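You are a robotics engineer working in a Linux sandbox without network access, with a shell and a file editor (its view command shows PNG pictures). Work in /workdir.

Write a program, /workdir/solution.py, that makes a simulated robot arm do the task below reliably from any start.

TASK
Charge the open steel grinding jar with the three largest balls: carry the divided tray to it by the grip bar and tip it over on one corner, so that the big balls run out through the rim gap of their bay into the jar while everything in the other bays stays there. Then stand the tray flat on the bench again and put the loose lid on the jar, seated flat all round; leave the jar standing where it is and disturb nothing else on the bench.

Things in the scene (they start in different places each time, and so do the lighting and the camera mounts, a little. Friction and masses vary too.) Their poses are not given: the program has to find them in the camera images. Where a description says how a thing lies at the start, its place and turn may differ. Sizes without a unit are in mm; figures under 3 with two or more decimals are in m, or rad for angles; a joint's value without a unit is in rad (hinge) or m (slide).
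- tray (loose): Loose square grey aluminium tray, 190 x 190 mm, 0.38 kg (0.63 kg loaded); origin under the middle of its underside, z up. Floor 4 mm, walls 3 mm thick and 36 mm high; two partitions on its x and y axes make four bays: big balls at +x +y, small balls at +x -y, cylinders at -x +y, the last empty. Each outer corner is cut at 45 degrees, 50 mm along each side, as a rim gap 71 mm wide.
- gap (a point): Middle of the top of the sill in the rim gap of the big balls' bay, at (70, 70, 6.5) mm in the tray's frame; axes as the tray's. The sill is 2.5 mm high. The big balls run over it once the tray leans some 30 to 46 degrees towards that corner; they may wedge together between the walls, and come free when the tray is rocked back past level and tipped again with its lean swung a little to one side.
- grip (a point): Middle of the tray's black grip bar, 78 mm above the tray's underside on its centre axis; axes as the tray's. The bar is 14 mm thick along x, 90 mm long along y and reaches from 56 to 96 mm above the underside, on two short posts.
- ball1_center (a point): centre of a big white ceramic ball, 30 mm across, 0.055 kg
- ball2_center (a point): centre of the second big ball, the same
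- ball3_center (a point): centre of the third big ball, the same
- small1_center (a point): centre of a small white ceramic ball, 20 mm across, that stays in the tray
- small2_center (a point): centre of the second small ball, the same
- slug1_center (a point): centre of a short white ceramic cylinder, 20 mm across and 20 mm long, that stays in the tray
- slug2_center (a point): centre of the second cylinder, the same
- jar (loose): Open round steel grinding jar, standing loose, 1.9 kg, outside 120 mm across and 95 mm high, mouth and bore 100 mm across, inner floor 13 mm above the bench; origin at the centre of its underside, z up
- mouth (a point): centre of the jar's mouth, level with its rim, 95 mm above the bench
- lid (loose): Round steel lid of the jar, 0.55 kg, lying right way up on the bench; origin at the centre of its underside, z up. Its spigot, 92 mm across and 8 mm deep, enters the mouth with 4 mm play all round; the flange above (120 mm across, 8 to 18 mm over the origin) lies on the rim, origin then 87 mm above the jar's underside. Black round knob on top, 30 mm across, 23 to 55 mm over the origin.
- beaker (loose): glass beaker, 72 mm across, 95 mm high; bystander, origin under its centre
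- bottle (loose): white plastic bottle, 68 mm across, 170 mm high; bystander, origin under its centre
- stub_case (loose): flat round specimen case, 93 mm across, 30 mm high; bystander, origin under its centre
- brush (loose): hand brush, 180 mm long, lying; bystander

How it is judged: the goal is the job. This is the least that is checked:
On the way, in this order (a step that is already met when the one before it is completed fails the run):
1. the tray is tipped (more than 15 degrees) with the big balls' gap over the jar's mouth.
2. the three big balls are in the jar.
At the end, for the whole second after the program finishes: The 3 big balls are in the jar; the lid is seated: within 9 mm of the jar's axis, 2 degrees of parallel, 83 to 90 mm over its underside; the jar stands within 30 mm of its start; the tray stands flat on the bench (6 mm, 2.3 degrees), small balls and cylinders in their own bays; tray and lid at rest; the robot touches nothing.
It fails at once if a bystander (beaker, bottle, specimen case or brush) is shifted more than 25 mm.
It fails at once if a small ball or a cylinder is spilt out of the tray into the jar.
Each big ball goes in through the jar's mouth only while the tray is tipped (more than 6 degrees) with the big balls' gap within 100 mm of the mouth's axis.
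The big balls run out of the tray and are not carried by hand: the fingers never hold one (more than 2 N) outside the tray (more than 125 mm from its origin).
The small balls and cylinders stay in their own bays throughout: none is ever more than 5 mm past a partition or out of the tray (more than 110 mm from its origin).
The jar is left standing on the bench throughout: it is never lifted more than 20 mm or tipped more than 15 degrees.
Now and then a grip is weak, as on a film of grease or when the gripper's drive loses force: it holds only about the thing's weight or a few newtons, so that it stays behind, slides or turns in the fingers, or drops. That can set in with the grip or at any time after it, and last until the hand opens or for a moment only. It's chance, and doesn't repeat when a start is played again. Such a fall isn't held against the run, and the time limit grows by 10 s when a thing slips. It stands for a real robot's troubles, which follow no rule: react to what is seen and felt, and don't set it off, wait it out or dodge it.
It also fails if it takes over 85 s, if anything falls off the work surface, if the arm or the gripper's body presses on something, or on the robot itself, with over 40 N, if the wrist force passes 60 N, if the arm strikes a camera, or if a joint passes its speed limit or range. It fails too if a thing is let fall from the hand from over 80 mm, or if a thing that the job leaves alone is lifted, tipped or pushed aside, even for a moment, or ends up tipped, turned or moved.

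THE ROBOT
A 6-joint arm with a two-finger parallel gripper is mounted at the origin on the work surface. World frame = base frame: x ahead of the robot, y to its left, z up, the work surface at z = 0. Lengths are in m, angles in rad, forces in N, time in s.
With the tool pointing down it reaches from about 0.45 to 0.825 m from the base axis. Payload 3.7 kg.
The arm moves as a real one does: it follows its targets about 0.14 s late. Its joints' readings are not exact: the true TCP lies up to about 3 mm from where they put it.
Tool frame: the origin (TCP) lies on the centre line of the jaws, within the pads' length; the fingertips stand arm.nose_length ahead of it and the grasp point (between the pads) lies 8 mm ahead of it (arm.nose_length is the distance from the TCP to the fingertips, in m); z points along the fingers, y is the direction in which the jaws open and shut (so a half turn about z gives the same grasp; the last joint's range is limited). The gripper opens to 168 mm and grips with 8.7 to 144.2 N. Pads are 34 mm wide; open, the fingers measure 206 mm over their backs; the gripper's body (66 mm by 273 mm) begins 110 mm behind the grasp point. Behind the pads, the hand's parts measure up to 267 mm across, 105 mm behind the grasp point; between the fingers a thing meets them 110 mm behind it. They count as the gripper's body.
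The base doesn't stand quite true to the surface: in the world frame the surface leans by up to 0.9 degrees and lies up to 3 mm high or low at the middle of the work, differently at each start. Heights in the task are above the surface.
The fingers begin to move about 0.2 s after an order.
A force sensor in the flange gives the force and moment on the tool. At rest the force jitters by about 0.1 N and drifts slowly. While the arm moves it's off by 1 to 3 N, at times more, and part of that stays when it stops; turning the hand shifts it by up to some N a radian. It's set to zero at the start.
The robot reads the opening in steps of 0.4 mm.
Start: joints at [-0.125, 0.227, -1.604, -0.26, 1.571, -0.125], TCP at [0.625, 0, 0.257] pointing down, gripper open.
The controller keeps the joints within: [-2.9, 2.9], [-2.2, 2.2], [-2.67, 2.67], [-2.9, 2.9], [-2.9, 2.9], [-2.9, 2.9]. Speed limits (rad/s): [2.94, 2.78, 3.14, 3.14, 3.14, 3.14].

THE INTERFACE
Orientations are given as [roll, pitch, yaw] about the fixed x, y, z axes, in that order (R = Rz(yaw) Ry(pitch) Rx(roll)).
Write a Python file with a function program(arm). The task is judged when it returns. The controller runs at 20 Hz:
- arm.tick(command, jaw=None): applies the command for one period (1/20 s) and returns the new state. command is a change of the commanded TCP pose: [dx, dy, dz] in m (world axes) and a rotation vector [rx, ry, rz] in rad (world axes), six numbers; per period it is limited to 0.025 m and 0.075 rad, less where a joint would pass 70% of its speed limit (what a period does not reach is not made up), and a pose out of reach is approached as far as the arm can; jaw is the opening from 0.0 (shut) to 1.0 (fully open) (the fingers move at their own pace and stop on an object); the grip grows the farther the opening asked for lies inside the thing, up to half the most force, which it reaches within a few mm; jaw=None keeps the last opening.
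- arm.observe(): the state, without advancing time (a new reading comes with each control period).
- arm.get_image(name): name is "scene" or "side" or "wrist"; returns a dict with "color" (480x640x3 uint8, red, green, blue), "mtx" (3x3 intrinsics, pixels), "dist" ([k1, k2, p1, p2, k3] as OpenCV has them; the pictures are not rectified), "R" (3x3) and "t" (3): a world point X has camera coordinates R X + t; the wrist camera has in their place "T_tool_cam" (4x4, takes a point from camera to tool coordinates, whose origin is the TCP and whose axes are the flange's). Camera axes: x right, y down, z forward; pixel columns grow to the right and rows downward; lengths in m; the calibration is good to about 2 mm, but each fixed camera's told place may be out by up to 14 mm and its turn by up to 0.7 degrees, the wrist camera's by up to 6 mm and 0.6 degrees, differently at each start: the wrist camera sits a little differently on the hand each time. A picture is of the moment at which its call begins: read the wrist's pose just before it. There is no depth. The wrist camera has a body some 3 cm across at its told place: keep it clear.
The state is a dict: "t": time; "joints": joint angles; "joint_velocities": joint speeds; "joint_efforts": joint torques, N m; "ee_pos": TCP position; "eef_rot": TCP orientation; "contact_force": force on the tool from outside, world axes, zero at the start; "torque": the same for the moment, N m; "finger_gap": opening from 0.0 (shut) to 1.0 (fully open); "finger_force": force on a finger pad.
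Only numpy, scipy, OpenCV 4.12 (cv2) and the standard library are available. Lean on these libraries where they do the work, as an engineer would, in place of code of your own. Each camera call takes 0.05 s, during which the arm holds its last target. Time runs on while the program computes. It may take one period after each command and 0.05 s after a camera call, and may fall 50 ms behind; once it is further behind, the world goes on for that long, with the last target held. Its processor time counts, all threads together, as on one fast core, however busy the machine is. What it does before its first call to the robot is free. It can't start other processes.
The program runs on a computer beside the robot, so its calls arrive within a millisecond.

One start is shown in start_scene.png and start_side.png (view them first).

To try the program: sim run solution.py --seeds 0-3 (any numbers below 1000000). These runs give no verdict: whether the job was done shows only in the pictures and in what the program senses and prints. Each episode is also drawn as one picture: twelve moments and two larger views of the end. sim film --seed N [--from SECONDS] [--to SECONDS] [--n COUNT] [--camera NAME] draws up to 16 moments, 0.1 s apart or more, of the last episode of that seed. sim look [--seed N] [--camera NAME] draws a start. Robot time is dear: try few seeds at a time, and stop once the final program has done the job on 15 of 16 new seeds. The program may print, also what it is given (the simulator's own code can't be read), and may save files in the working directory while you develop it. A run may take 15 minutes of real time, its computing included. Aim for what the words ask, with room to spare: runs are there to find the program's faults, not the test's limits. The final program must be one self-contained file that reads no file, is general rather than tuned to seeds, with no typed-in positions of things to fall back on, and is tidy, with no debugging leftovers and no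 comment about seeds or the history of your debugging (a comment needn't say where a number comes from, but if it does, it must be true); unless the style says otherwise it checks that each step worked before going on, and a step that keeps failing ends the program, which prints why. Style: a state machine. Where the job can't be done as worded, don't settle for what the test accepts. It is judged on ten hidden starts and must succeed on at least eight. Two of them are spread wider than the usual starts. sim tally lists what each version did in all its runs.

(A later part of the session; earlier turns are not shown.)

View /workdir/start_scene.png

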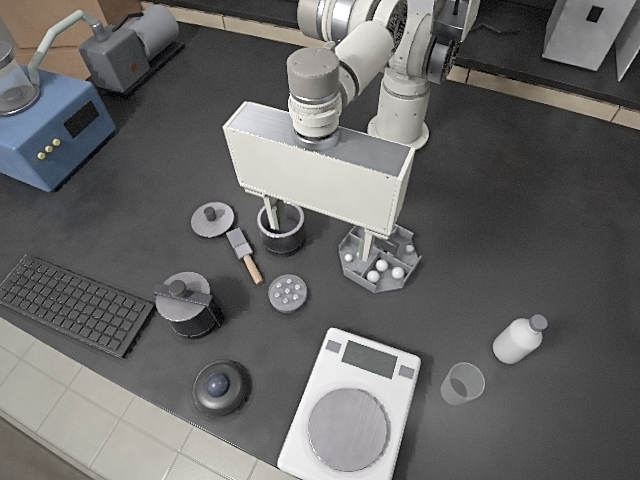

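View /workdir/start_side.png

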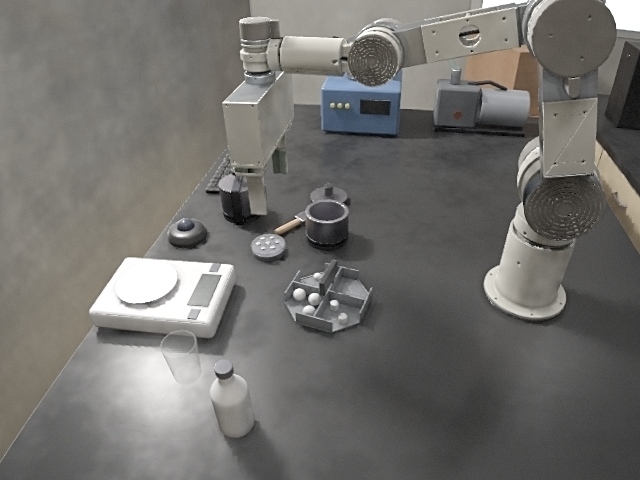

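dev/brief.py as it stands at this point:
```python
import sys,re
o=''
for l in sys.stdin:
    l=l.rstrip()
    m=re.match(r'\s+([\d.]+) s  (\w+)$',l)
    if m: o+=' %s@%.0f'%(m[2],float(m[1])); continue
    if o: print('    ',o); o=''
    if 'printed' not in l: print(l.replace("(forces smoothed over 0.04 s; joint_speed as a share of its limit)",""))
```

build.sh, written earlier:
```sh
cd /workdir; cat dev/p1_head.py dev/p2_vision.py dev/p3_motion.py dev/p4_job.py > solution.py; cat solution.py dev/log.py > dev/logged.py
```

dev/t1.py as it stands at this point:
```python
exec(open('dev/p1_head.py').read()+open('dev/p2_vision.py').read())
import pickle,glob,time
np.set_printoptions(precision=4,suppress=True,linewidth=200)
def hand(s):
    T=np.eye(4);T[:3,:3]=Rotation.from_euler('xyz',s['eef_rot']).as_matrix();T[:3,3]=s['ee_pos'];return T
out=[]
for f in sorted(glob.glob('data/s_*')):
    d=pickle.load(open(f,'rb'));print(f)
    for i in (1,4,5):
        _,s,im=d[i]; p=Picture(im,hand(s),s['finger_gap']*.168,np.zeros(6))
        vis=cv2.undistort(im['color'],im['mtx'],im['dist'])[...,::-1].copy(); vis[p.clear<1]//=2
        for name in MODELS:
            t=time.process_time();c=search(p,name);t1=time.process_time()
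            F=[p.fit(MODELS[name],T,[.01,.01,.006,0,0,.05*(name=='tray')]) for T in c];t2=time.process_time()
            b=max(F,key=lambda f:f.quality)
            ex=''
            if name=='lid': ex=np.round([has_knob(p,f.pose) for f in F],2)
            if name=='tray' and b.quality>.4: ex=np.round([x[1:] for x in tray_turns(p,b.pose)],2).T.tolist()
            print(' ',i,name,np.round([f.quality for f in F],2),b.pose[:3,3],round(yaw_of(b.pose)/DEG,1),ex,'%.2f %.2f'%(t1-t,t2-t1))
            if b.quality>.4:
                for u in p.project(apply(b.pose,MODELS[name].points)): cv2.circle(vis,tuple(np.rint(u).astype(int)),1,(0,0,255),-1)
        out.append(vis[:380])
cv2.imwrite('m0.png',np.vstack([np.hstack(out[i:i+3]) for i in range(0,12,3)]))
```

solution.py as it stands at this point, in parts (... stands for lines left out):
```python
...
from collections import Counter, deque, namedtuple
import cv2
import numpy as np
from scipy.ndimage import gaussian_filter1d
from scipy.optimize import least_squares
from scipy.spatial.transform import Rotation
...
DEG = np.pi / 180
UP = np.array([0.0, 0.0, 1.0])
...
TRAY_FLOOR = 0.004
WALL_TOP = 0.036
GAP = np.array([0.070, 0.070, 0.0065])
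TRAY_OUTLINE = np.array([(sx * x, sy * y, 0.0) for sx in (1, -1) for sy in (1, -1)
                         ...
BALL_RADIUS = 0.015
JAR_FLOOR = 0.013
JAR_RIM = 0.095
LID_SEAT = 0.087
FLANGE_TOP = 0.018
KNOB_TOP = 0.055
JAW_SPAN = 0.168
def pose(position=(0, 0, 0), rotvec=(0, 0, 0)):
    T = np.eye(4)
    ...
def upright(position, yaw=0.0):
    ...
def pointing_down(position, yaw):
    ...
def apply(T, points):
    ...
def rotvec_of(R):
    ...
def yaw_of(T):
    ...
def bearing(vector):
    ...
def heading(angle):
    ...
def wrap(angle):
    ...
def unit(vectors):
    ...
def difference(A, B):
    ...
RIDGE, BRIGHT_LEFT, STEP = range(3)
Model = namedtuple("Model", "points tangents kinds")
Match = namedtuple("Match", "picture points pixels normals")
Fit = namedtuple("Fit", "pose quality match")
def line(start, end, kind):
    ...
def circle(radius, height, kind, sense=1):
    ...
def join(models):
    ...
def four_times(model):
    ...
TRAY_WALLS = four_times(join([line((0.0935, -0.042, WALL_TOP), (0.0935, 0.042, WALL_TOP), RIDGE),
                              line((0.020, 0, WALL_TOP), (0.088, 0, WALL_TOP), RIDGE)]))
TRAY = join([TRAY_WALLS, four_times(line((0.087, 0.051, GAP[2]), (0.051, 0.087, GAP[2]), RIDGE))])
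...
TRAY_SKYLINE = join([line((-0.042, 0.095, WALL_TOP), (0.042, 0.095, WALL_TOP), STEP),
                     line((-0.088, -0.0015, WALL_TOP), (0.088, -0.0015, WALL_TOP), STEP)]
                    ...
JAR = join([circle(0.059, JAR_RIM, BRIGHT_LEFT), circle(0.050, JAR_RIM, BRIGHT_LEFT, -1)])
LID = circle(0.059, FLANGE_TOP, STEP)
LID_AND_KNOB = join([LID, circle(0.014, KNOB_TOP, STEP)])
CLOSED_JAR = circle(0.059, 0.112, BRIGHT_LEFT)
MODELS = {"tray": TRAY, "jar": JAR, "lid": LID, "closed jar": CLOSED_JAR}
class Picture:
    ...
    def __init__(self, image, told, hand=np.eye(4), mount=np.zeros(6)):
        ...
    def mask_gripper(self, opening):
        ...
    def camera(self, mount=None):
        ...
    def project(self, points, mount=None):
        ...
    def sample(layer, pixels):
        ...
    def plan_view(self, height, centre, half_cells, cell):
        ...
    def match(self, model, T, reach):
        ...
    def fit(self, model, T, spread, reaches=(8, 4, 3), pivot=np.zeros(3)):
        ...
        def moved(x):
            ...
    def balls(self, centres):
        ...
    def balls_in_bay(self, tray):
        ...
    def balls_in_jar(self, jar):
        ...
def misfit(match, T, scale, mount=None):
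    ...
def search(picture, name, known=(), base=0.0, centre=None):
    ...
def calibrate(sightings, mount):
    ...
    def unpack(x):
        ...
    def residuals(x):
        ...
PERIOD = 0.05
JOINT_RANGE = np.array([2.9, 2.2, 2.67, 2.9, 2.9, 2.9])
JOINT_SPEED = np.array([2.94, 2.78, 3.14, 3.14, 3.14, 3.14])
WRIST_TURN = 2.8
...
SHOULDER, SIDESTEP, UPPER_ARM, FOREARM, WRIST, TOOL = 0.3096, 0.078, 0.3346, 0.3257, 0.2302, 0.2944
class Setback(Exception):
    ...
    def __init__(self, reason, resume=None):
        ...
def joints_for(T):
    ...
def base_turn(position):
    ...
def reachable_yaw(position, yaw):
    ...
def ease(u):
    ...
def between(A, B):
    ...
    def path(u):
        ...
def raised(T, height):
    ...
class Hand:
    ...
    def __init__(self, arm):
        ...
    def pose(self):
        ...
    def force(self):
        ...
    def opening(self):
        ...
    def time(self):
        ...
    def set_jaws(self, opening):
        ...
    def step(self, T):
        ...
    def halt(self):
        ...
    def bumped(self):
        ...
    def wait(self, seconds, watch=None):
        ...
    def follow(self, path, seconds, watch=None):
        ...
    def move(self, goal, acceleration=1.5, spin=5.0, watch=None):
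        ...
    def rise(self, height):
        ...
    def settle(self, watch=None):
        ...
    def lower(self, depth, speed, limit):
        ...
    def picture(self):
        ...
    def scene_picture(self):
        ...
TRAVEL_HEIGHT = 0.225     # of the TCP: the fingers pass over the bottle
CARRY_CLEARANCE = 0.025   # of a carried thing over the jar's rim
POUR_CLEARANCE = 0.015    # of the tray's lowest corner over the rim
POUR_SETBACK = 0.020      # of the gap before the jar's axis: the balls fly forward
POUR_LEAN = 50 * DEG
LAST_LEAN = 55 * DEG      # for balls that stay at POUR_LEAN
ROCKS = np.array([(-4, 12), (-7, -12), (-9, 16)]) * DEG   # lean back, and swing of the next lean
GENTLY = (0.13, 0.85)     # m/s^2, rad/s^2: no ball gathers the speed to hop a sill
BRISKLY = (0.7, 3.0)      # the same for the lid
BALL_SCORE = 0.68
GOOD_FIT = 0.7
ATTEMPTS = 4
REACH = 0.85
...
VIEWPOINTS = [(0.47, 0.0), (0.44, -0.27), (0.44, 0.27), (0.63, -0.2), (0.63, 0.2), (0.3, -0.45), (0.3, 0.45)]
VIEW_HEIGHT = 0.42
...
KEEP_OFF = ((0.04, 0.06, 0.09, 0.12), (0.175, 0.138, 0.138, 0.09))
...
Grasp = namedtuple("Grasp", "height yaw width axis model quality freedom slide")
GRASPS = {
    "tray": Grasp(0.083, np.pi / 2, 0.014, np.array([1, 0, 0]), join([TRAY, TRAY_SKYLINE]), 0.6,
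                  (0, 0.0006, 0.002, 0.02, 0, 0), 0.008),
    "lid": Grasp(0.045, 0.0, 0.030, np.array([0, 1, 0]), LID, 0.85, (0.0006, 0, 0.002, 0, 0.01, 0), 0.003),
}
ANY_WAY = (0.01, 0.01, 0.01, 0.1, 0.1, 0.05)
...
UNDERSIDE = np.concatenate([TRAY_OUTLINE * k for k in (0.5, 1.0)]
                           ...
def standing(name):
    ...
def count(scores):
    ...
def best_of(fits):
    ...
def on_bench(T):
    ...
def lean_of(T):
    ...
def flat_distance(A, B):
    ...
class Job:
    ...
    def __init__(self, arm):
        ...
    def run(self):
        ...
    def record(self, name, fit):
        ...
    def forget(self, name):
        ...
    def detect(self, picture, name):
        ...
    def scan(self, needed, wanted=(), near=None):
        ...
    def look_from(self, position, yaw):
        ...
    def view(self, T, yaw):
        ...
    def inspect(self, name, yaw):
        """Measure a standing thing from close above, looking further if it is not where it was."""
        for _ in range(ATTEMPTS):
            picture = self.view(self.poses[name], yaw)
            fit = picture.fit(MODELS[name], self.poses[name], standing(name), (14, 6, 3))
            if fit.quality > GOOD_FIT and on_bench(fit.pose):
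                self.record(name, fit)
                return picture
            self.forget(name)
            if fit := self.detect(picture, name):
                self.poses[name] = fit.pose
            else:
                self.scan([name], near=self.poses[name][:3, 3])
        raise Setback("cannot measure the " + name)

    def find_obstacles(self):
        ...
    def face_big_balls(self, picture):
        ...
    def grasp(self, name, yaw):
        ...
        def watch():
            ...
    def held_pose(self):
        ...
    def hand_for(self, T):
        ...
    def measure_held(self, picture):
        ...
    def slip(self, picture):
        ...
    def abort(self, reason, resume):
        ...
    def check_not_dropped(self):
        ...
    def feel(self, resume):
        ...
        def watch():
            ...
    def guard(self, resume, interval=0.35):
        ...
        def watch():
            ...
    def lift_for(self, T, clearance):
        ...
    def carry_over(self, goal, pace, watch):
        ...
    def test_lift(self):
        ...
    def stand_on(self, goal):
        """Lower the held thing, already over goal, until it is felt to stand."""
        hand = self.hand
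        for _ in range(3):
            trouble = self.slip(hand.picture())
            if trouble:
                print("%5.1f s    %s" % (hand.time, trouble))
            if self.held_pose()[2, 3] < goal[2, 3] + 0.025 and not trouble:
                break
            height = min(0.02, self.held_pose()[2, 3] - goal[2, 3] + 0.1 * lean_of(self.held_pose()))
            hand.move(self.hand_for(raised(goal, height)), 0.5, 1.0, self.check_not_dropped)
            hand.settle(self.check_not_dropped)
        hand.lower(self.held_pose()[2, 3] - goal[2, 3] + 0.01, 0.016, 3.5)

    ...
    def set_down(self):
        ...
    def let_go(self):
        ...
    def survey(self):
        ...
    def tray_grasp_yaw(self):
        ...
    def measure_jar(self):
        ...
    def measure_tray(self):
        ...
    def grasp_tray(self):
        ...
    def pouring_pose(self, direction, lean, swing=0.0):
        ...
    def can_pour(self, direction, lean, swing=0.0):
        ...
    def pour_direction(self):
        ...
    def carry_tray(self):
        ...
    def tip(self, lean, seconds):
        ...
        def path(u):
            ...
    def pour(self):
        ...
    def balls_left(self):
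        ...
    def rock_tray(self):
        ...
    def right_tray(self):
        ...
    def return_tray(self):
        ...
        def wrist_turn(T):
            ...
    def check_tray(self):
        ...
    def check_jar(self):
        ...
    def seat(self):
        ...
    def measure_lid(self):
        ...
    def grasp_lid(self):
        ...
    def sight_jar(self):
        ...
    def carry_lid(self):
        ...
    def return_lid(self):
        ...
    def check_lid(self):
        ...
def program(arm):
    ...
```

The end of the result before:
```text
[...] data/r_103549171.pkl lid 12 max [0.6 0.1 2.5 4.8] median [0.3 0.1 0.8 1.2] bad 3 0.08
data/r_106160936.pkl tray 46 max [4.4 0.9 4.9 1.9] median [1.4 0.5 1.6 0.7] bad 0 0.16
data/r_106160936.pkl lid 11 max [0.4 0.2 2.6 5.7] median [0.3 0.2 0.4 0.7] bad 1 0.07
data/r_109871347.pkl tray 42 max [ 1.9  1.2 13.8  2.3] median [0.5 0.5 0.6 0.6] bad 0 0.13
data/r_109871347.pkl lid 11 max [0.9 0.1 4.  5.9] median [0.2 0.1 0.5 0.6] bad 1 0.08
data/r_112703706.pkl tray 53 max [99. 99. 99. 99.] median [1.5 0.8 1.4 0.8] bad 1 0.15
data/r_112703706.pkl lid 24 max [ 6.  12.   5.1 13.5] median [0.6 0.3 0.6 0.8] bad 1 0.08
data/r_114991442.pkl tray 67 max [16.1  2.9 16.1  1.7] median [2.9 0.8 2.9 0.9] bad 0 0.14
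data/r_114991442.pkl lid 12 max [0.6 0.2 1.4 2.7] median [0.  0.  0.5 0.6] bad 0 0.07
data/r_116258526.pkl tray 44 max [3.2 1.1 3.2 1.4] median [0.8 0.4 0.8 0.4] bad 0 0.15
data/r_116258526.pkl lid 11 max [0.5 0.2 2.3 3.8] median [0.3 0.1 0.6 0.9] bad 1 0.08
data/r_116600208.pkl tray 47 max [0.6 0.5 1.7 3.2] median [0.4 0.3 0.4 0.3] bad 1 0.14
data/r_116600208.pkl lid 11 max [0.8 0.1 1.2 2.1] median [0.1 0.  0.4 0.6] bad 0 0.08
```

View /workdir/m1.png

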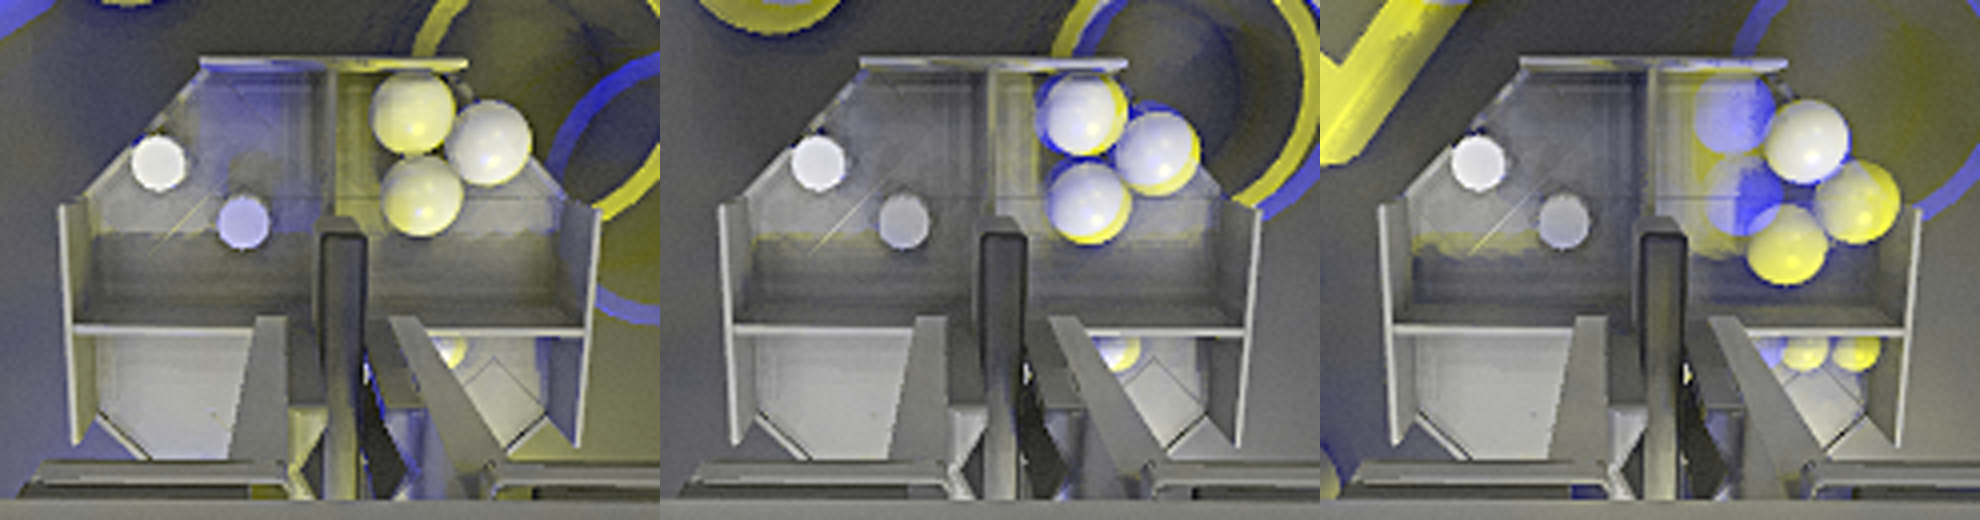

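```bash
cd /workdir; sim film --seed 100 --from 15 --to 21 --n 12 --camera wrist; python3 - <<'E'
import cv2,numpy as np
a,b=[cv2.imread(f,0)[:225,:300] for f in ('pics/part_2_100.png','pics/part_4_100.png')]
cv2.imwrite('m1.png',cv2.resize(np.dstack([a,b,b])[45:175,80:245],None,fx=6,fy=6,interpolation=cv2.INTER_CUBIC))
E
```

View /workdir/m1.png

```text
picture: /workdir/pics/part_4_100.png
```

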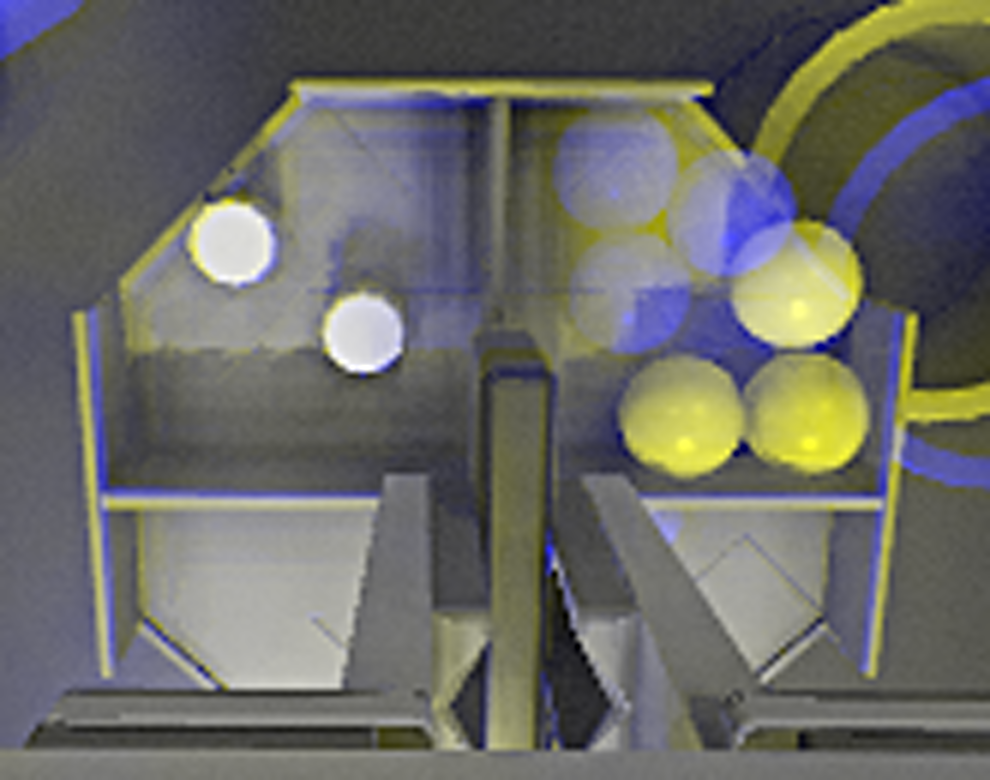

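```bash
cd /workdir; sed -n '1,/^# ------.* the job/p' solution.py; awk 'length>120' solution.py
```

```text
"""Charge the grinding jar with the tray's three big balls, then put its lid on.

The job is a state machine (class Job). Everything is located with the wrist
camera by fitting edge models; the camera's mounting error is estimated on the
way from views of the same things at different turns of the hand. What the hand
carries is measured in the hand, and is watched there for slips.
Units: m, rad, N, s. A pose is a 4x4 matrix.
"""
from collections import Counter, deque, namedtuple

import cv2
import numpy as np
from scipy.ndimage import gaussian_filter1d
from scipy.optimize import least_squares
from scipy.spatial.transform import Rotation

cv2.setNumThreads(1)
DEG = np.pi / 180
UP = np.array([0.0, 0.0, 1.0])

# Sizes of the things.
TRAY_FLOOR = 0.004
WALL_TOP = 0.036
GAP = np.array([0.070, 0.070, 0.0065])
TRAY_OUTLINE = np.array([(sx * x, sy * y, 0.0) for sx in (1, -1) for sy in (1, -1)
                         for x, y in ((0.095, 0.045), (0.045, 0.095))])
BALL_RADIUS = 0.015
JAR_FLOOR = 0.013
JAR_RIM = 0.095
LID_SEAT = 0.087
FLANGE_TOP = 0.018
KNOB_TOP = 0.055
JAW_SPAN = 0.168


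# ---------------------------------------------------------------- geometry

def pose(position=(0, 0, 0), rotvec=(0, 0, 0)):
    T = np.eye(4)
    T[:3, :3] = cv2.Rodrigues(np.array(rotvec, float))[0]
    T[:3, 3] = position
    return T


def upright(position, yaw=0.0):
    return pose(position, yaw * UP)


def pointing_down(position, yaw):
    return upright(position, yaw) @ np.diag([1.0, -1.0, -1.0, 1.0])


def apply(T, points):
    return points @ T[:3, :3].T + T[:3, 3]


def rotvec_of(R):
    return Rotation.from_matrix(R[:3, :3]).as_rotvec()


def yaw_of(T):
    return np.arctan2(T[1, 0], T[0, 0])


def bearing(vector):
    return np.arctan2(vector[1], vector[0])


def heading(angle):
    return np.array([np.cos(angle), np.sin(angle), 0.0])


def wrap(angle):
    return (angle + np.pi) % (2 * np.pi) - np.pi


def unit(vectors):
    return vectors / np.linalg.norm(vectors, axis=-1, keepdims=True)


def difference(A, B):
    """Distance and angle between two poses."""
    return np.linalg.norm(A[:3, 3] - B[:3, 3]), np.linalg.norm(rotvec_of(A[:3, :3].T @ B[:3, :3]))


# ------------------------------------------------------------------ vision

# An edge model is a set of points with tangents. Each point looks, across its
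# tangent, like a thin bright line, a step up to the left or a step either way.
RIDGE, BRIGHT_LEFT, STEP = range(3)
Model = namedtuple("Model", "points tangents kinds")
Match = namedtuple("Match", "picture points pixels normals")
Fit = namedtuple("Fit", "pose quality match")


def line(start, end, kind):
    start, end = np.array(start), np.array(end)
    n = int(np.linalg.norm(end - start) / 0.004)
    return Model(np.linspace(start, end, n), np.tile(unit(end - start), (n, 1)), np.full(n, kind))


def circle(radius, height, kind, sense=1):
    a = np.arange(0, 2 * np.pi, 0.003 / radius)
    return Model(np.c_[radius * np.cos(a), radius * np.sin(a), np.full_like(a, height)],
                 sense * np.c_[-np.sin(a), np.cos(a), 0 * a], np.full(len(a), kind))


def join(models):
    return Model(*map(np.concatenate, zip(*models)))


def four_times(model):
    turns = [upright((0, 0, 0), k * np.pi / 2) for k in range(4)]
    return join([Model(apply(T, model.points), apply(T, model.tangents), model.kinds) for T in turns])


TRAY_WALLS = four_times(join([line((0.0935, -0.042, WALL_TOP), (0.0935, 0.042, WALL_TOP), RIDGE),
                              line((0.020, 0, WALL_TOP), (0.088, 0, WALL_TOP), RIDGE)]))
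TRAY = join([TRAY_WALLS, four_times(line((0.087, 0.051, GAP[2]), (0.051, 0.087, GAP[2]), RIDGE))])
# Edges of the held tray that stand against what lies behind them, whatever the shading.
TRAY_SKYLINE = join([line((-0.042, 0.095, WALL_TOP), (0.042, 0.095, WALL_TOP), STEP),
                     line((-0.088, -0.0015, WALL_TOP), (0.088, -0.0015, WALL_TOP), STEP)]
                    + [line((x, -0.042, WALL_TOP), (x, 0.042, WALL_TOP), STEP) for x in (-0.095, 0.095)]
                    + [line((s * 0.090, 0.052, GAP[2]), (s * 0.052, 0.090, GAP[2]), STEP) for s in (-1, 1)])
# The top faces of rim and flange look 1 mm smaller in radius than the parts.
JAR = join([circle(0.059, JAR_RIM, BRIGHT_LEFT), circle(0.050, JAR_RIM, BRIGHT_LEFT, -1)])
LID = circle(0.059, FLANGE_TOP, STEP)
LID_AND_KNOB = join([LID, circle(0.014, KNOB_TOP, STEP)])
CLOSED_JAR = circle(0.059, 0.112, BRIGHT_LEFT)
MODELS = {"tray": TRAY, "jar": JAR, "lid": LID, "closed jar": CLOSED_JAR}


class Picture:
    """An undistorted picture in log brightness. A fixed camera has the world for its hand."""

    def __init__(self, image, told, hand=np.eye(4), mount=np.zeros(6)):
        self.K, self.told, self.hand, self.mount = image["mtx"], told, hand, mount
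        grey = cv2.undistort(cv2.cvtColor(image["color"], cv2.COLOR_RGB2GRAY), self.K, image["dist"])
        self.light = np.log(grey.astype(np.float32) + 20)
        self.clear = np.zeros(grey.shape, np.float32)
        self.clear[6:-6, 6:-6] = 1

    def mask_gripper(self, opening):
        """Ignore the part of a wrist picture that the gripper's body and fingers hide."""
        y = opening / 2
        boxes = [((-0.1, 0.035), (-0.15, 0.15), (-0.12, -0.101))]
        boxes += [((-0.021, 0.021), (s * (y - 0.006), s * (y + 0.024)), (-0.1, 0.022)) for s in (1, -1)]
        for box in boxes:
            corners = apply(self.hand, np.stack(np.meshgrid(*box), -1).reshape(-1, 3))
            cv2.fillConvexPoly(self.clear, cv2.convexHull(self.project(corners).astype(np.int32)), 0)

    def camera(self, mount=None):
        """The camera's pose; mount is the correction to its told place and turn."""
        mount = self.mount if mount is None else mount
        return self.hand @ self.told @ pose(mount[:3], mount[3:])

    def project(self, points, mount=None):
        C = self.camera(mount)
        rays = ((points - C[:3, 3]) @ C[:3, :3]) @ self.K.T
        return rays[..., :2] / np.maximum(rays[..., 2:], 0.02)

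    @staticmethod
    def sample(layer, pixels):
        return cv2.remap(layer, pixels.astype(np.float32), None, cv2.INTER_LINEAR)

    def plan_view(self, height, centre, half_cells, cell):
        """The picture laid on a level plane (columns along x, rows along y)."""
        steps = np.arange(-half_cells, half_cells + 1) * cell
        grid = np.stack(np.broadcast_arrays(centre[0] + steps, centre[1] + steps[:, None], height), -1)
        pixels = self.project(grid)
        clear = cv2.erode((self.sample(self.clear, pixels) > 0.99).astype(np.float32), np.ones((5, 5)))
        return self.sample(cv2.GaussianBlur(self.light, (0, 0), 0.7), pixels), clear, grid

    def match(self, model, T, reach):
        """Look for each visible model point up to reach pixels across its edge."""
        points = apply(T, model.points)
        pixels = self.project(points)
        along = unit(self.project(points + 0.001 * model.tangents @ T[:3, :3].T) - pixels)
        normals = np.c_[along[:, 1], -along[:, 0]]
        offsets = np.arange(-reach - 4, reach + 4.1, 0.5)
        strips = pixels[:, None] + offsets[:, None] * normals[:, None]
        profiles = sum(self.sample(self.light, strips + s * along[:, None]) for s in (-1.5, 0, 1.5)) / 3
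        profiles = np.exp(profiles - profiles.mean(1, keepdims=True))
        slope = 6 * gaussian_filter1d(profiles, 2.0, order=1)
        width = max(2.2, 0.003 * self.K[0, 0] / np.linalg.norm(self.camera()[:3, 3] - T[:3, 3]) * 0.8)
        ridge = -3 * width ** 2 * gaussian_filter1d(profiles, width, order=2)
        response = np.choose(model.kinds[:, None], [ridge, slope, np.abs(slope)])[:, 8:-8]
        offsets = offsets[8:-8]
        best = np.argmax(response * (1 - 0.5 * (offsets / reach) ** 2), 1).clip(1, len(offsets) - 2)
        before, peak, after = (response[np.arange(len(best)), best + k] for k in (-1, 0, 1))
        shift = offsets[best] + (0.25 * (after - before) / np.maximum(2 * peak - before - after, 1e-6)).clip(-0.5, 0.5)
        visible = self.sample(self.clear, pixels[:, None])[:, 0] > 0.99
        found = visible & (peak > 0.05)
        quality = np.sum(found & (np.abs(shift) < 1.3)) / max(visible.sum(), 0.5 * len(points))
        return Match(self, model.points[found], (pixels + shift[:, None] * normals)[found], normals[found]), quality

    def fit(self, model, T, spread, reaches=(8, 4, 3), pivot=np.zeros(3)):
        """Refine the pose T. spread: how far it may be out along and about its own axes at pivot (0: held)."""
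        spread = np.array(spread, float)
        free = spread > 0

        def moved(x):
            step = np.zeros(6)
            step[free] = x * spread[free]
            return T @ pose(pivot + step[:3], step[3:]) @ pose(-pivot)

        x = np.zeros(free.sum())
        for reach in reaches:
            match, _ = self.match(model, moved(x), reach)
            if len(match.points) < 20:
                return Fit(T, 0.0, match)
            x = least_squares(lambda x: np.r_[misfit(match, moved(x), reach / 4), x], x,
                              method="lm", ftol=1e-3, xtol=1e-3).x
        match, quality = self.match(model, moved(x), 3)
        return Fit(moved(x), quality, match)

    def balls(self, centres):
        """Scores (1 at best) of the three likeliest big balls, well apart, among the candidate centres."""
        rays = unit(centres - self.camera()[:3, 3])
        u = unit(np.cross(rays, self.camera()[:3, 1]))
        a = np.linspace(0, 2 * np.pi, 24, endpoint=False)[:, None]
        spokes = np.cos(a) * u[:, None] + np.sin(a) * np.cross(rays, u)[:, None]
        inner, outer = (self.project(centres[:, None] + (BALL_RADIUS + step) * spokes) for step in (-0.002, 0.002))
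        light = cv2.GaussianBlur(self.light, (0, 0), 0.8)
        contrast = self.sample(light, inner) - self.sample(light, outer)
        scores = np.mean(((contrast - 0.05) / 0.15).clip(-1, 1) * self.sample(self.clear, inner), 1)
        found = []
        for _ in range(3):
            best = np.argmax(scores)
            found.append(scores[best])
            scores = np.where(np.linalg.norm(centres - centres[best], axis=1) < 1.6 * BALL_RADIUS, 0, scores)
        return np.array(found)

    def balls_in_bay(self, tray):
        x, y = np.meshgrid(*2 * [np.arange(0.015, 0.083, 0.002)])
        inside = x + y < 0.142
        return self.balls(apply(tray, np.c_[x[inside], y[inside], np.full(inside.sum(), TRAY_FLOOR + BALL_RADIUS)]))

    def balls_in_jar(self, jar):
        x, y = np.meshgrid(*2 * [np.arange(-0.038, 0.0381, 0.0015)])
        inside = np.hypot(x, y) < 0.038
        return self.balls(apply(jar, np.c_[x[inside], y[inside], np.full(inside.sum(), JAR_FLOOR + BALL_RADIUS)]))


def misfit(match, T, scale, mount=None):
    """Pixel errors across the edges, with those beyond scale flattened (Cauchy loss)."""
    errors = np.sum((match.picture.project(apply(T, match.points), mount) - match.pixels) * match.normals, 1)
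    return np.sign(errors) * scale * np.sqrt(np.log1p((errors / scale) ** 2))


def search(picture, name, known=(), base=0.0, centre=None):
    """The likeliest poses of a thing that stands at height base, clear of the known poses.

    The directions of its level edges are correlated with a plan view around centre."""
    model = TRAY_WALLS if name == "tray" else MODELS[name]
    cell, half = 0.0025, 42
    camera = picture.camera()[:3, 3]
    centre, extent = (camera, 0.85 * camera[2]) if centre is None else (centre, 0.4)
    light, clear, grid = picture.plan_view(base + model.points[0, 2], centre, int(extent / cell), cell)
    x, y, w, h = cv2.boundingRect(clear.astype(np.uint8))
    light, clear, grid = (layer[y:y + h, x:x + w] for layer in (light, clear, grid))
    light = cv2.GaussianBlur(light, (0, 0), 0.7)
    if name == "tray":
        xx, yy, xy = (cv2.Sobel(light, -1, *order, scale=0.25) for order in ((2, 0), (0, 2), (1, 1)))
        field = (yy - xx - 2j * xy) * (xx + yy < 0)
    else:
        field = cv2.Sobel(light, -1, 1, 0, scale=0.125) + 1j * cv2.Sobel(light, -1, 0, 1, scale=0.125)
        if name == "lid":
            field = field ** 2 / (np.abs(field) + 1e-6)
    field = field / (np.abs(field) + 0.02) * clear
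    parts = [cv2.GaussianBlur(np.float32(part), (0, 0), 0.8) for part in (field.real, field.imag)]
    scores, yaws = np.full(light.shape, -1.0), np.zeros(light.shape)
    for yaw in np.arange(0, 90, 4.5) * DEG if name == "tray" else [0.0]:
        turn = upright((0, 0, 0), yaw)
        columns, rows = np.rint(apply(turn, model.points)[:, :2] / cell + half).astype(int).T
        normals = 1j * (apply(turn, model.tangents)[:, :2] @ [1, 1j])
        kernel = np.zeros((2 * half + 1,) * 2, complex)
        np.add.at(kernel, (rows, columns), normals ** (1 if model.kinds[0] == BRIGHT_LEFT else 2) / len(rows))
        score = sum(cv2.filter2D(part, -1, np.float32(k), borderType=cv2.BORDER_CONSTANT)
                    for part, k in zip(parts, (kernel.real, kernel.imag)))
        yaws[score > scores] = yaw
        scores = np.maximum(scores, score)
    for T in known:
        scores[np.linalg.norm(grid[..., :2] - T[:2, 3], axis=-1) < 0.1] = -1
    places = []
    for _ in range(3):
        row, column = np.unravel_index(np.argmax(scores), scores.shape)
        places.append(upright((*grid[row, column, :2], base), yaws[row, column]))
        cv2.circle(scores, (int(column), int(row)), 12, -1.0, -1)
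    return places


def calibrate(sightings, mount):
    """Fit the camera's mounting error and the things' poses to all sightings together.

    sightings: for each thing that stood still, its fits in several pictures."""
    def unpack(x):
        return x[:6], [fits[-1].pose @ upright(step[:3], step[3])
                       for fits, step in zip(sightings, x[6:].reshape(-1, 4))]

    def residuals(x):
        mount, poses = unpack(x)
        seen = [misfit(fit.match, T, 2.0, mount) * 4 / np.sqrt(len(fit.match.points))
                for fits, T in zip(sightings, poses) for fit in fits]
        return np.concatenate(seen + [mount[:3] / 0.003, mount[3:] / 0.005, x[9::4] / 0.01,
                                      [T[2, 3] / 0.005 for T in poses]])

    start = np.r_[mount, np.zeros(4 * len(sightings))]
    return unpack(least_squares(residuals, start, method="lm", ftol=1e-4, x_scale=0.003).x)


# ------------------------------------------------------------------ motion

PERIOD = 0.05
JOINT_RANGE = np.array([2.9, 2.2, 2.67, 2.9, 2.9, 2.9])
JOINT_SPEED = np.array([2.94, 2.78, 3.14, 3.14, 3.14, 3.14])
WRIST_TURN = 2.8
# Link lengths, fitted to the arm's joint and TCP readings.
SHOULDER, SIDESTEP, UPPER_ARM, FOREARM, WRIST, TOOL = 0.3096, 0.078, 0.3346, 0.3257, 0.2302, 0.2944


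class Setback(Exception):
    """A step did not work. resume names the state to go on from (None: give up)."""

    def __init__(self, reason, resume=None):
        super().__init__(reason)
        self.resume = resume


def joints_for(T):
    """Inverse kinematics on the arm's starting branch; None out of reach."""
    fingers = T[:3, 2]
    wrist = T[:3, 3] - TOOL * fingers
    q1 = bearing(wrist) - np.arcsin(min(1.0, SIDESTEP / np.hypot(*wrist[:2])))
    ahead, across = heading(q1), heading(q1 + np.pi / 2)
    link = unit(np.cross(fingers, across))
    fold = wrist - WRIST * link
    r, z = fold @ ahead, fold[2] - SHOULDER
    cosine = (r * r + z * z - UPPER_ARM ** 2 - FOREARM ** 2) / (2 * UPPER_ARM * FOREARM)
    if abs(cosine) > 0.98:
        return None
    bend = np.arccos(cosine)
    q2 = np.arctan2(r, z) - np.arctan2(FOREARM * np.sin(bend), UPPER_ARM + FOREARM * cosine)
    q4 = wrap(np.arctan2(link @ ahead, link[2]) - q2 - bend)
    return np.array([q1, q2, -bend, q4, np.arccos(-fingers @ across), np.arctan2(-link @ T[:3, 1], link @ T[:3, 0])])


def base_turn(position):
    """The first joint's angle with the tool pointing down over position."""
    return bearing(position) - np.arcsin(SIDESTEP / np.hypot(*position[:2]))


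def reachable_yaw(position, yaw):
    """The yaw nearest to the one asked for that the last joint allows."""
    return base_turn(position) + np.clip(wrap(yaw - base_turn(position)), -WRIST_TURN, WRIST_TURN)


def ease(u):
    return u ** 3 * (10 - 15 * u + 6 * u * u)


def between(A, B):
    """A path over 0..1 between two roughly downward hand poses, turning the way the last joint can."""
    yaws = [base_turn(T[:3, 3]) + wrap(yaw_of(T) - base_turn(T[:3, 3])) for T in (A, B)]
    leans = [rotvec_of(np.linalg.inv(pointing_down(T[:3, 3], yaw)) @ T) for T, yaw in zip((A, B), yaws)]

    def path(u):
        position, yaw, lean = ((1 - u) * a + u * b for a, b in ((A[:3, 3], B[:3, 3]), yaws, leans))
        return pointing_down(position, yaw) @ pose(rotvec=lean)
    return path


def raised(T, height):
    return pose(height * UP) @ T


class Hand:
    """Smooth, guarded motion of the hand, and its camera."""

    def __init__(self, arm):
        self.arm = arm
        self.state = arm.observe()
        self.target = self.pose
        self.jaw = 1.0
        self.mount = np.zeros(6)
        self.recent_forces = deque(maxlen=8)

    @property
    def pose(self):
        return pose(self.state["ee_pos"], Rotation.from_euler("xyz", self.state["eef_rot"]).as_rotvec())

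    @property
    def force(self):
        return np.array(self.state["contact_force"])

    @property
    def opening(self):
        return self.state["finger_gap"] * JAW_SPAN

    @property
    def time(self):
        return self.state["t"]

    def set_jaws(self, opening):
        self.jaw = float(np.clip(opening / JAW_SPAN, 0, 1))

    def step(self, T):
        command = np.r_[T[:3, 3] - self.target[:3, 3], rotvec_of(T[:3, :3] @ self.target[:3, :3].T)]
        self.state = self.arm.tick(command, self.jaw)
        self.target = T
        self.recent_forces.append(self.force)

    def halt(self):
        """Take back what the arm has not followed yet."""
        self.recent_forces.clear()
        self.step(self.pose)

    def bumped(self):
        """The sensor's offset drifts with the hand's turn, so only a sudden change counts."""
        return np.linalg.norm(self.force - self.recent_forces[0]) > 18

    def wait(self, seconds, watch=None):
        end = self.time + seconds - PERIOD / 2
        while self.time < end:
            self.step(self.target)
            if watch:
                watch()

    def follow(self, path, seconds, watch=None):
        """Run along path (over 0..1) in the given time, or slower where the arm's limits ask for it."""
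        poses = [path(u) for u in np.linspace(0, 1, 17)]
        joints = [joints_for(T) for T in poses]
        if any(q is None or np.any(np.abs(q) > JOINT_RANGE - 0.02) for q in joints):
            raise Setback("the way to %s is out of reach" % poses[-1][:3, 3].round(3))
        strides = np.array([difference(A, B) for A, B in zip(poses, poses[1:])]) / (0.45, 1.4)
        turns = np.abs(np.diff(joints, axis=0)) / (0.63 * JOINT_SPEED)
        ticks = int(np.ceil(max(seconds, 16 * strides.max(), 16 * turns.max()) / PERIOD))
        for k in range(1, ticks + 1):
            self.step(path(k / ticks))
            if watch:
                watch()

    def move(self, goal, acceleration=1.5, spin=5.0, watch=None):
        """Go to goal within the given peak accelerations (m/s^2 and rad/s^2)."""
        path = between(self.target, goal)
        distance, angle = 2 * np.array(difference(self.target, path(0.5)))
        seconds = np.sqrt(5.8 * max(distance / acceleration, angle / spin, 0.005))
        self.follow(lambda u: path(ease(u)), seconds, watch)

    def rise(self, height):
        if self.target[2, 3] < height - 0.01:
            self.move(raised(self.target, height - self.target[2, 3]))

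    def settle(self, watch=None):
        """Let the arm catch up, and take over any part of the commands that it did not follow."""
        self.wait(0.25, watch)
        for _ in range(10):
            if np.abs(self.state["joint_velocities"]).max() < 0.01:
                break
            self.wait(PERIOD, watch)
        distance, angle = difference(self.pose, self.target)
        if distance > 0.004 or angle > 0.015:
            self.target = self.pose

    def lower(self, depth, speed, limit):
        """Go straight down until something pushes back with limit newtons. True if it did."""
        end, rest = self.target[2, 3] - depth, [self.force[2]]
        while self.target[2, 3] > end:
            self.step(raised(self.target, -min(speed * PERIOD, self.target[2, 3] - end + 1e-6)))
            if self.force[2] - np.median(rest) > limit:
                self.halt()
                return True
            rest.append(self.force[2])
        return False

    def picture(self):
        self.state = self.arm.observe()
        image = self.arm.get_image("wrist")
        picture = Picture(image, image["T_tool_cam"], self.pose, self.mount)
        picture.mask_gripper(self.opening)
        return picture

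    def scene_picture(self):
        image = self.arm.get_image("scene")
        return Picture(image, np.linalg.inv(pose(image["t"], rotvec_of(image["R"]))))


# ----------------------------------------------------------------- the job
        best = best_of(picture.fit(CLOSED_JAR, T, flat) for T in search(picture, "closed jar", [jar], centre=jar[:3, 3]))
```

```bash
cd /workdir; python3 - <<'E'
s=open('dev/p4_job.py').read()
s=s.replace('''        best = best_of(picture.fit(CLOSED_JAR, T, flat) for T in search(picture, "closed jar", [jar], centre=jar[:3, 3]))
''','''        places = search(picture, "closed jar", [jar], centre=jar[:3, 3])
        best = best_of(picture.fit(CLOSED_JAR, T, flat) for T in places)
''')
s=s.replace('''looking further if it is not where it was."""
        for _ in range(ATTEMPTS):
            picture = self.view(self.poses[name], yaw)''','''looking further if it is not where it was.

        The last tries are from one side, where the glare falls differently."""
        for aside in (0.0, 0.0, 0.1, -0.1):
            picture = self.view(pose(aside * heading(yaw + np.pi / 2)) @ self.poses[name], yaw)''')
s=s.replace('''        hand.lower(self.held_pose()[2, 3] - goal[2, 3] + 0.01, 0.016, 3.5)
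''','''        if not hand.lower(self.held_pose()[2, 3] - goal[2, 3] + 0.01, 0.016, 3.5):
            self.check_not_dropped()
            raise Setback("the %s was not felt to touch down" % self.held, "let_go")
''')
open('dev/p4_job.py','w').write(s)
s=open('dev/p2_vision.py').read()
s=s.replace("CLOSED_JAR = circle","# The top of the clamped second jar, as it looks in the fixed cameras.\nCLOSED_JAR = circle")
open('dev/p2_vision.py','w').write(s)
s=open('dev/p1_head.py').read()
s=s.replace("Everything is located with the wrist\ncamera","Tray, jar and lid are located with the wrist\ncamera")
open('dev/p1_head.py','w').write(s)
E
sh dev/build.sh; python3 -c "
exec(open('solution.py').read())
for x,y in VIEWPOINTS: print(joints_for(pointing_down((x,y,VIEW_HEIGHT),.5*np.arctan2(y,x))).round(2))
for r in (.41,.8): print(joints_for(pointing_down((r,0,TRAVEL_HEIGHT),0)))"; sim run solution.py --seeds 200-215 | python3 dev/brief.py | sed 's/survey@0 measure_jar@1 measure_tray@4//'
```

```text
[-0.17 -0.25 -1.57  0.25  1.57 -0.17]
[-0.7  -0.11 -1.46  0.22  1.57 -0.43]
[ 0.4  -0.11 -1.46  0.22  1.57  0.12]
[-0.43  0.34 -0.95  0.28  1.57 -0.27]
[ 0.19  0.34 -0.95  0.28  1.57  0.04]
[-1.13 -0.04 -1.39  0.22  1.57 -0.64]
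[ 0.84 -0.04 -1.39  0.22  1.57  0.35]
[-0.19141058 -0.42977375 -2.29453543 -0.29396535  1.57079633 -0.19141058]
[-0.09765514  0.8043969  -0.8347992  -0.06839977  1.57079633 -0.09765514]
seed 200: ran (49.5 s, 0.25 s of it while the program computed)
  peaks : {'wrist_N': 13.68, 'joint_speed': 0.42}
       grasp_tray@6 carry_tray@9 pour@16 return_tray@25 set_down@29 let_go@32 check_tray@33 check_jar@34 measure_lid@36 grasp_lid@37 carry_lid@41 set_down@44 let_go@46 check_lid@47
     48.1 s    the lid is 0.9 mm off the axis, 0.4 mm high, leaning 0.4 deg
    Done: three big balls are in the jar, the lid is seated and the tray stands flat.
seed 201: ran (52.93 s, 0.28 s of it while the program computed)
  peaks : {'wrist_N': 12.15, 'joint_speed': 0.57}
       grasp_tray@6 carry_tray@10 pour@17 return_tray@26 set_down@30 let_go@33 check_tray@34 check_jar@35 measure_lid@37 grasp_lid@40 carry_lid@44 set_down@47 let_go@50 check_lid@51
     51.6 s    the lid is 1.0 mm off the axis, 0.8 mm high, leaning 0.5 deg
    Done: three big balls are in the jar, the lid is seated and the tray stands flat.
seed 202: ran (49.73 s, 0.23 s of it while the program computed)
  peaks : {'wrist_N': 9.48, 'joint_speed': 0.54}
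       grasp_tray@6 carry_tray@10 pour@18 return_tray@26 set_down@30 let_go@32 check_tray@34 check_jar@35 measure_lid@36 grasp_lid@37 carry_lid@41 set_down@44 let_go@46 check_lid@48
     48.4 s    the lid is 0.4 mm off the axis, 0.8 mm high, leaning 0.5 deg
    Done: three big balls are in the jar, the lid is seated and the tray stands flat.
seed 203: ran (48.72 s, 0.27 s of it while the program computed)
  peaks : {'wrist_N': 10.44, 'joint_speed': 0.61}
       grasp_tray@5 carry_tray@9 pour@17 return_tray@26 set_down@29 let_go@32 check_tray@33 check_jar@34 measure_lid@35 grasp_lid@37 carry_lid@40 set_down@43 let_go@46 check_lid@46
     47.4 s    the lid is 0.7 mm off the axis, 0.9 mm high, leaning 0.5 deg
    Done: three big balls are in the jar, the lid is seated and the tray stands flat.
seed 204: ran (51.63 s, 0.23 s of it while the program computed)
  peaks : {'wrist_N': 14.66, 'joint_speed': 0.55}
       grasp_tray@6 carry_tray@10 pour@18 return_tray@26 set_down@31 let_go@34 check_tray@35 check_jar@36 measure_lid@38 grasp_lid@39 carry_lid@43 set_down@46 let_go@48 check_lid@49
     50.3 s    the lid is 0.3 mm off the axis, 1.3 mm high, leaning 0.4 deg
    Done: three big balls are in the jar, the lid is seated and the tray stands flat.
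seed 205: ran (49.17 s, 0.42 s of it while the program computed)
  peaks : {'wrist_N': 16.64, 'joint_speed': 0.57}
       grasp_tray@5 carry_tray@9 pour@17 return_tray@26 set_down@29 let_go@32 check_tray@33 check_jar@34 measure_lid@36 grasp_lid@37 carry_lid@41 set_down@44 let_go@46 check_lid@47
     47.8 s    the lid is 0.8 mm off the axis, 1.5 mm high, leaning 0.1 deg
    Done: three big balls are in the jar, the lid is seated and the tray stands flat.
seed 206: ran (50.6 s, 0.25 s of it while the program computed)
  peaks : {'wrist_N': 12.88, 'joint_speed': 0.6}
       grasp_tray@6 carry_tray@10 pour@17 return_tray@26 set_down@30 let_go@33 check_tray@34 check_jar@35 measure_lid@37 grasp_lid@38 carry_lid@42 set_down@45 let_go@47 check_lid@48
     49.2 s    the lid is 0.8 mm off the axis, 0.5 mm high, leaning 0.1 deg
    Done: three big balls are in the jar, the lid is seated and the tray stands flat.
seed 207: ran (71.63 s, 0.43 s of it while the program computed)
  peaks : {'wrist_N': 14.46, 'joint_speed': 0.44}
       grasp_tray@5 carry_tray@9 pour@15
     15.7 s    the tray slipped by 7 mm, 6 deg
      right_tray@16 return_tray@17 set_down@20 let_go@23 check_tray@24 check_jar@25
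     26.6 s    0 big balls are in the jar, and more in the tray
      measure_tray@27 grasp_tray@28 carry_tray@32 pour@38 return_tray@47 set_down@51 let_go@54 check_tray@55 check_jar@56 measure_lid@58 grasp_lid@59 carry_lid@63 set_down@66 let_go@68 check_lid@69
     70.3 s    the lid is 0.7 mm off the axis, 1.2 mm high, leaning 1.0 deg
    Done: three big balls are in the jar, the lid is seated and the tray stands flat.
seed 208: ran (47.7 s, 0.25 s of it while the program computed)
  peaks : {'wrist_N': 15.29, 'joint_speed': 0.46}
       grasp_tray@5 carry_tray@9 pour@13 return_tray@22 set_down@25 let_go@28 check_tray@29 check_jar@30 measure_lid@31 grasp_lid@34 carry_lid@38 set_down@42 let_go@44 check_lid@46
     46.4 s    the lid is 0.7 mm off the axis, 1.0 mm high, leaning 0.7 deg
    Done: three big balls are in the jar, the lid is seated and the tray stands flat.
seed 209: ran (54.65 s, 0.25 s of it while the program computed)
  peaks : {'wrist_N': 10.18, 'joint_speed': 0.61}
       grasp_tray@5 carry_tray@9 pour@15 return_tray@24 set_down@27 let_go@30 check_tray@31 check_jar@32 measure_lid@33 grasp_lid@35
     38.9 s    the lid slipped by 15 mm, 3 deg
      set_down@39
     39.5 s    the lid was not felt to touch down
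      let_go@40 check_lid@41 measure_lid@41 grasp_lid@42 carry_lid@46 set_down@49 let_go@51 check_lid@52
     53.3 s    the lid is 0.5 mm off the axis, 1.3 mm high, leaning 1.1 deg
    Done: three big balls are in the jar, the lid is seated and the tray stands flat.
seed 210: ran (50.5 s, 0.3 s of it while the program computed)
  peaks : {'wrist_N': 10.43, 'joint_speed': 0.6}
       grasp_tray@6 carry_tray@10 pour@18 return_tray@27 set_down@30 let_go@34 check_tray@35 check_jar@36 measure_lid@37 grasp_lid@38 carry_lid@42 set_down@45 let_go@47 check_lid@48
     49.1 s    the lid is 0.6 mm off the axis, 1.0 mm high, leaning 0.7 deg
    Done: three big balls are in the jar, the lid is seated and the tray stands flat.
seed 211: ran (48.26 s, 0.26 s of it while the program computed)
  peaks : {'wrist_N': 13.69, 'joint_speed': 0.47}
       grasp_tray@5 carry_tray@9 pour@15 return_tray@23 set_down@27 let_go@30 check_tray@31 check_jar@32 measure_lid@33 grasp_lid@35 carry_lid@40 set_down@43 let_go@45 check_lid@46
     46.9 s    the lid is 0.7 mm off the axis, 0.4 mm high, leaning 0.8 deg
    Done: three big balls are in the jar, the lid is seated and the tray stands flat.
seed 212: ran (47.35 s, 0.25 s of it while the program computed)
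  peaks : {'wrist_N': 17.61, 'joint_speed': 0.61}
       grasp_tray@5 carry_tray@9 pour@15 return_tray@23 set_down@26 let_go@29 check_tray@30 check_jar@31 measure_lid@33 grasp_lid@34 carry_lid@39 set_down@42 let_go@44 check_lid@45
     46.0 s    the lid is 0.9 mm off the axis, 1.3 mm high, leaning 0.4 deg
    Done: three big balls are in the jar, the lid is seated and the tray stands flat.
seed 213: ran (55.03 s, 0.28 s of it while the program computed)
  peaks : {'wrist_N': 14.31, 'joint_speed': 0.61}
       grasp_tray@6 carry_tray@17 pour@23 return_tray@31 set_down@35 let_go@38 check_tray@39 check_jar@40 measure_lid@42 grasp_lid@43 carry_lid@47 set_down@50 let_go@52 check_lid@53
     53.7 s    the lid is 1.7 mm off the axis, 1.3 mm high, leaning 0.1 deg
    Done: three big balls are in the jar, the lid is seated and the tray stands flat.
seed 214: ran (54.97 s, 0.22 s of it while the program computed)
  peaks : {'wrist_N': 10.12, 'joint_speed': 0.62}
       grasp_tray@5 carry_tray@9 pour@16 return_tray@25 set_down@28 let_go@30 check_tray@32 check_jar@33 measure_lid@35 grasp_lid@36
     39.4 s    poor grip: 29 mm, 18 N
      let_go@39 check_lid@41 measure_lid@41 grasp_lid@42 carry_lid@46 set_down@50 let_go@52 check_lid@53
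     53.6 s    the lid is 0.7 mm off the axis, 1.3 mm high, leaning 0.3 deg
    Done: three big balls are in the jar, the lid is seated and the tray stands flat.
seed 215: ran (48.79 s, 0.24 s of it while the program computed)
  peaks : {'wrist_N': 11.01, 'joint_speed': 0.52}
       grasp_tray@5 carry_tray@9 pour@16 return_tray@25 set_down@28 let_go@31 check_tray@32 check_jar@33 measure_lid@35 grasp_lid@36 carry_lid@40 set_down@43 let_go@46 check_lid@47
     47.4 s    the lid is 0.4 mm off the axis, 0.8 mm high, leaning 1.5 deg
    Done: three big balls are in the jar, the lid is seated and the tray stands flat.
seed 200 drawn, picture: /workdir/pics/film_64_200.png
seed 201 drawn, picture: /workdir/pics/film_64_201.png
seed 202 drawn, picture: /workdir/pics/film_64_202.png
seed 203 drawn, picture: /workdir/pics/film_64_203.png
seed 204 drawn, picture: /workdir/pics/film_64_204.png
seed 205 drawn, picture: /workdir/pics/film_64_205.png
seed 206 drawn, picture: /workdir/pics/film_64_206.png
seed 207 drawn, picture: /workdir/pics/film_64_207.png
seed 208 drawn, picture: /workdir/pics/film_64_208.png
seed 209 drawn, picture: /workdir/pics/film_64_209.png
seed 210 drawn, picture: /workdir/pics/film_64_210.png
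seed 211 drawn, picture: /workdir/pics/film_64_211.png
seed 212 drawn, picture: /workdir/pics/film_64_212.png
seed 213 drawn, picture: /workdir/pics/film_64_213.png
seed 214 drawn, picture: /workdir/pics/film_64_214.png
seed 215 drawn, picture: /workdir/pics/film_64_215.png
16 run
```

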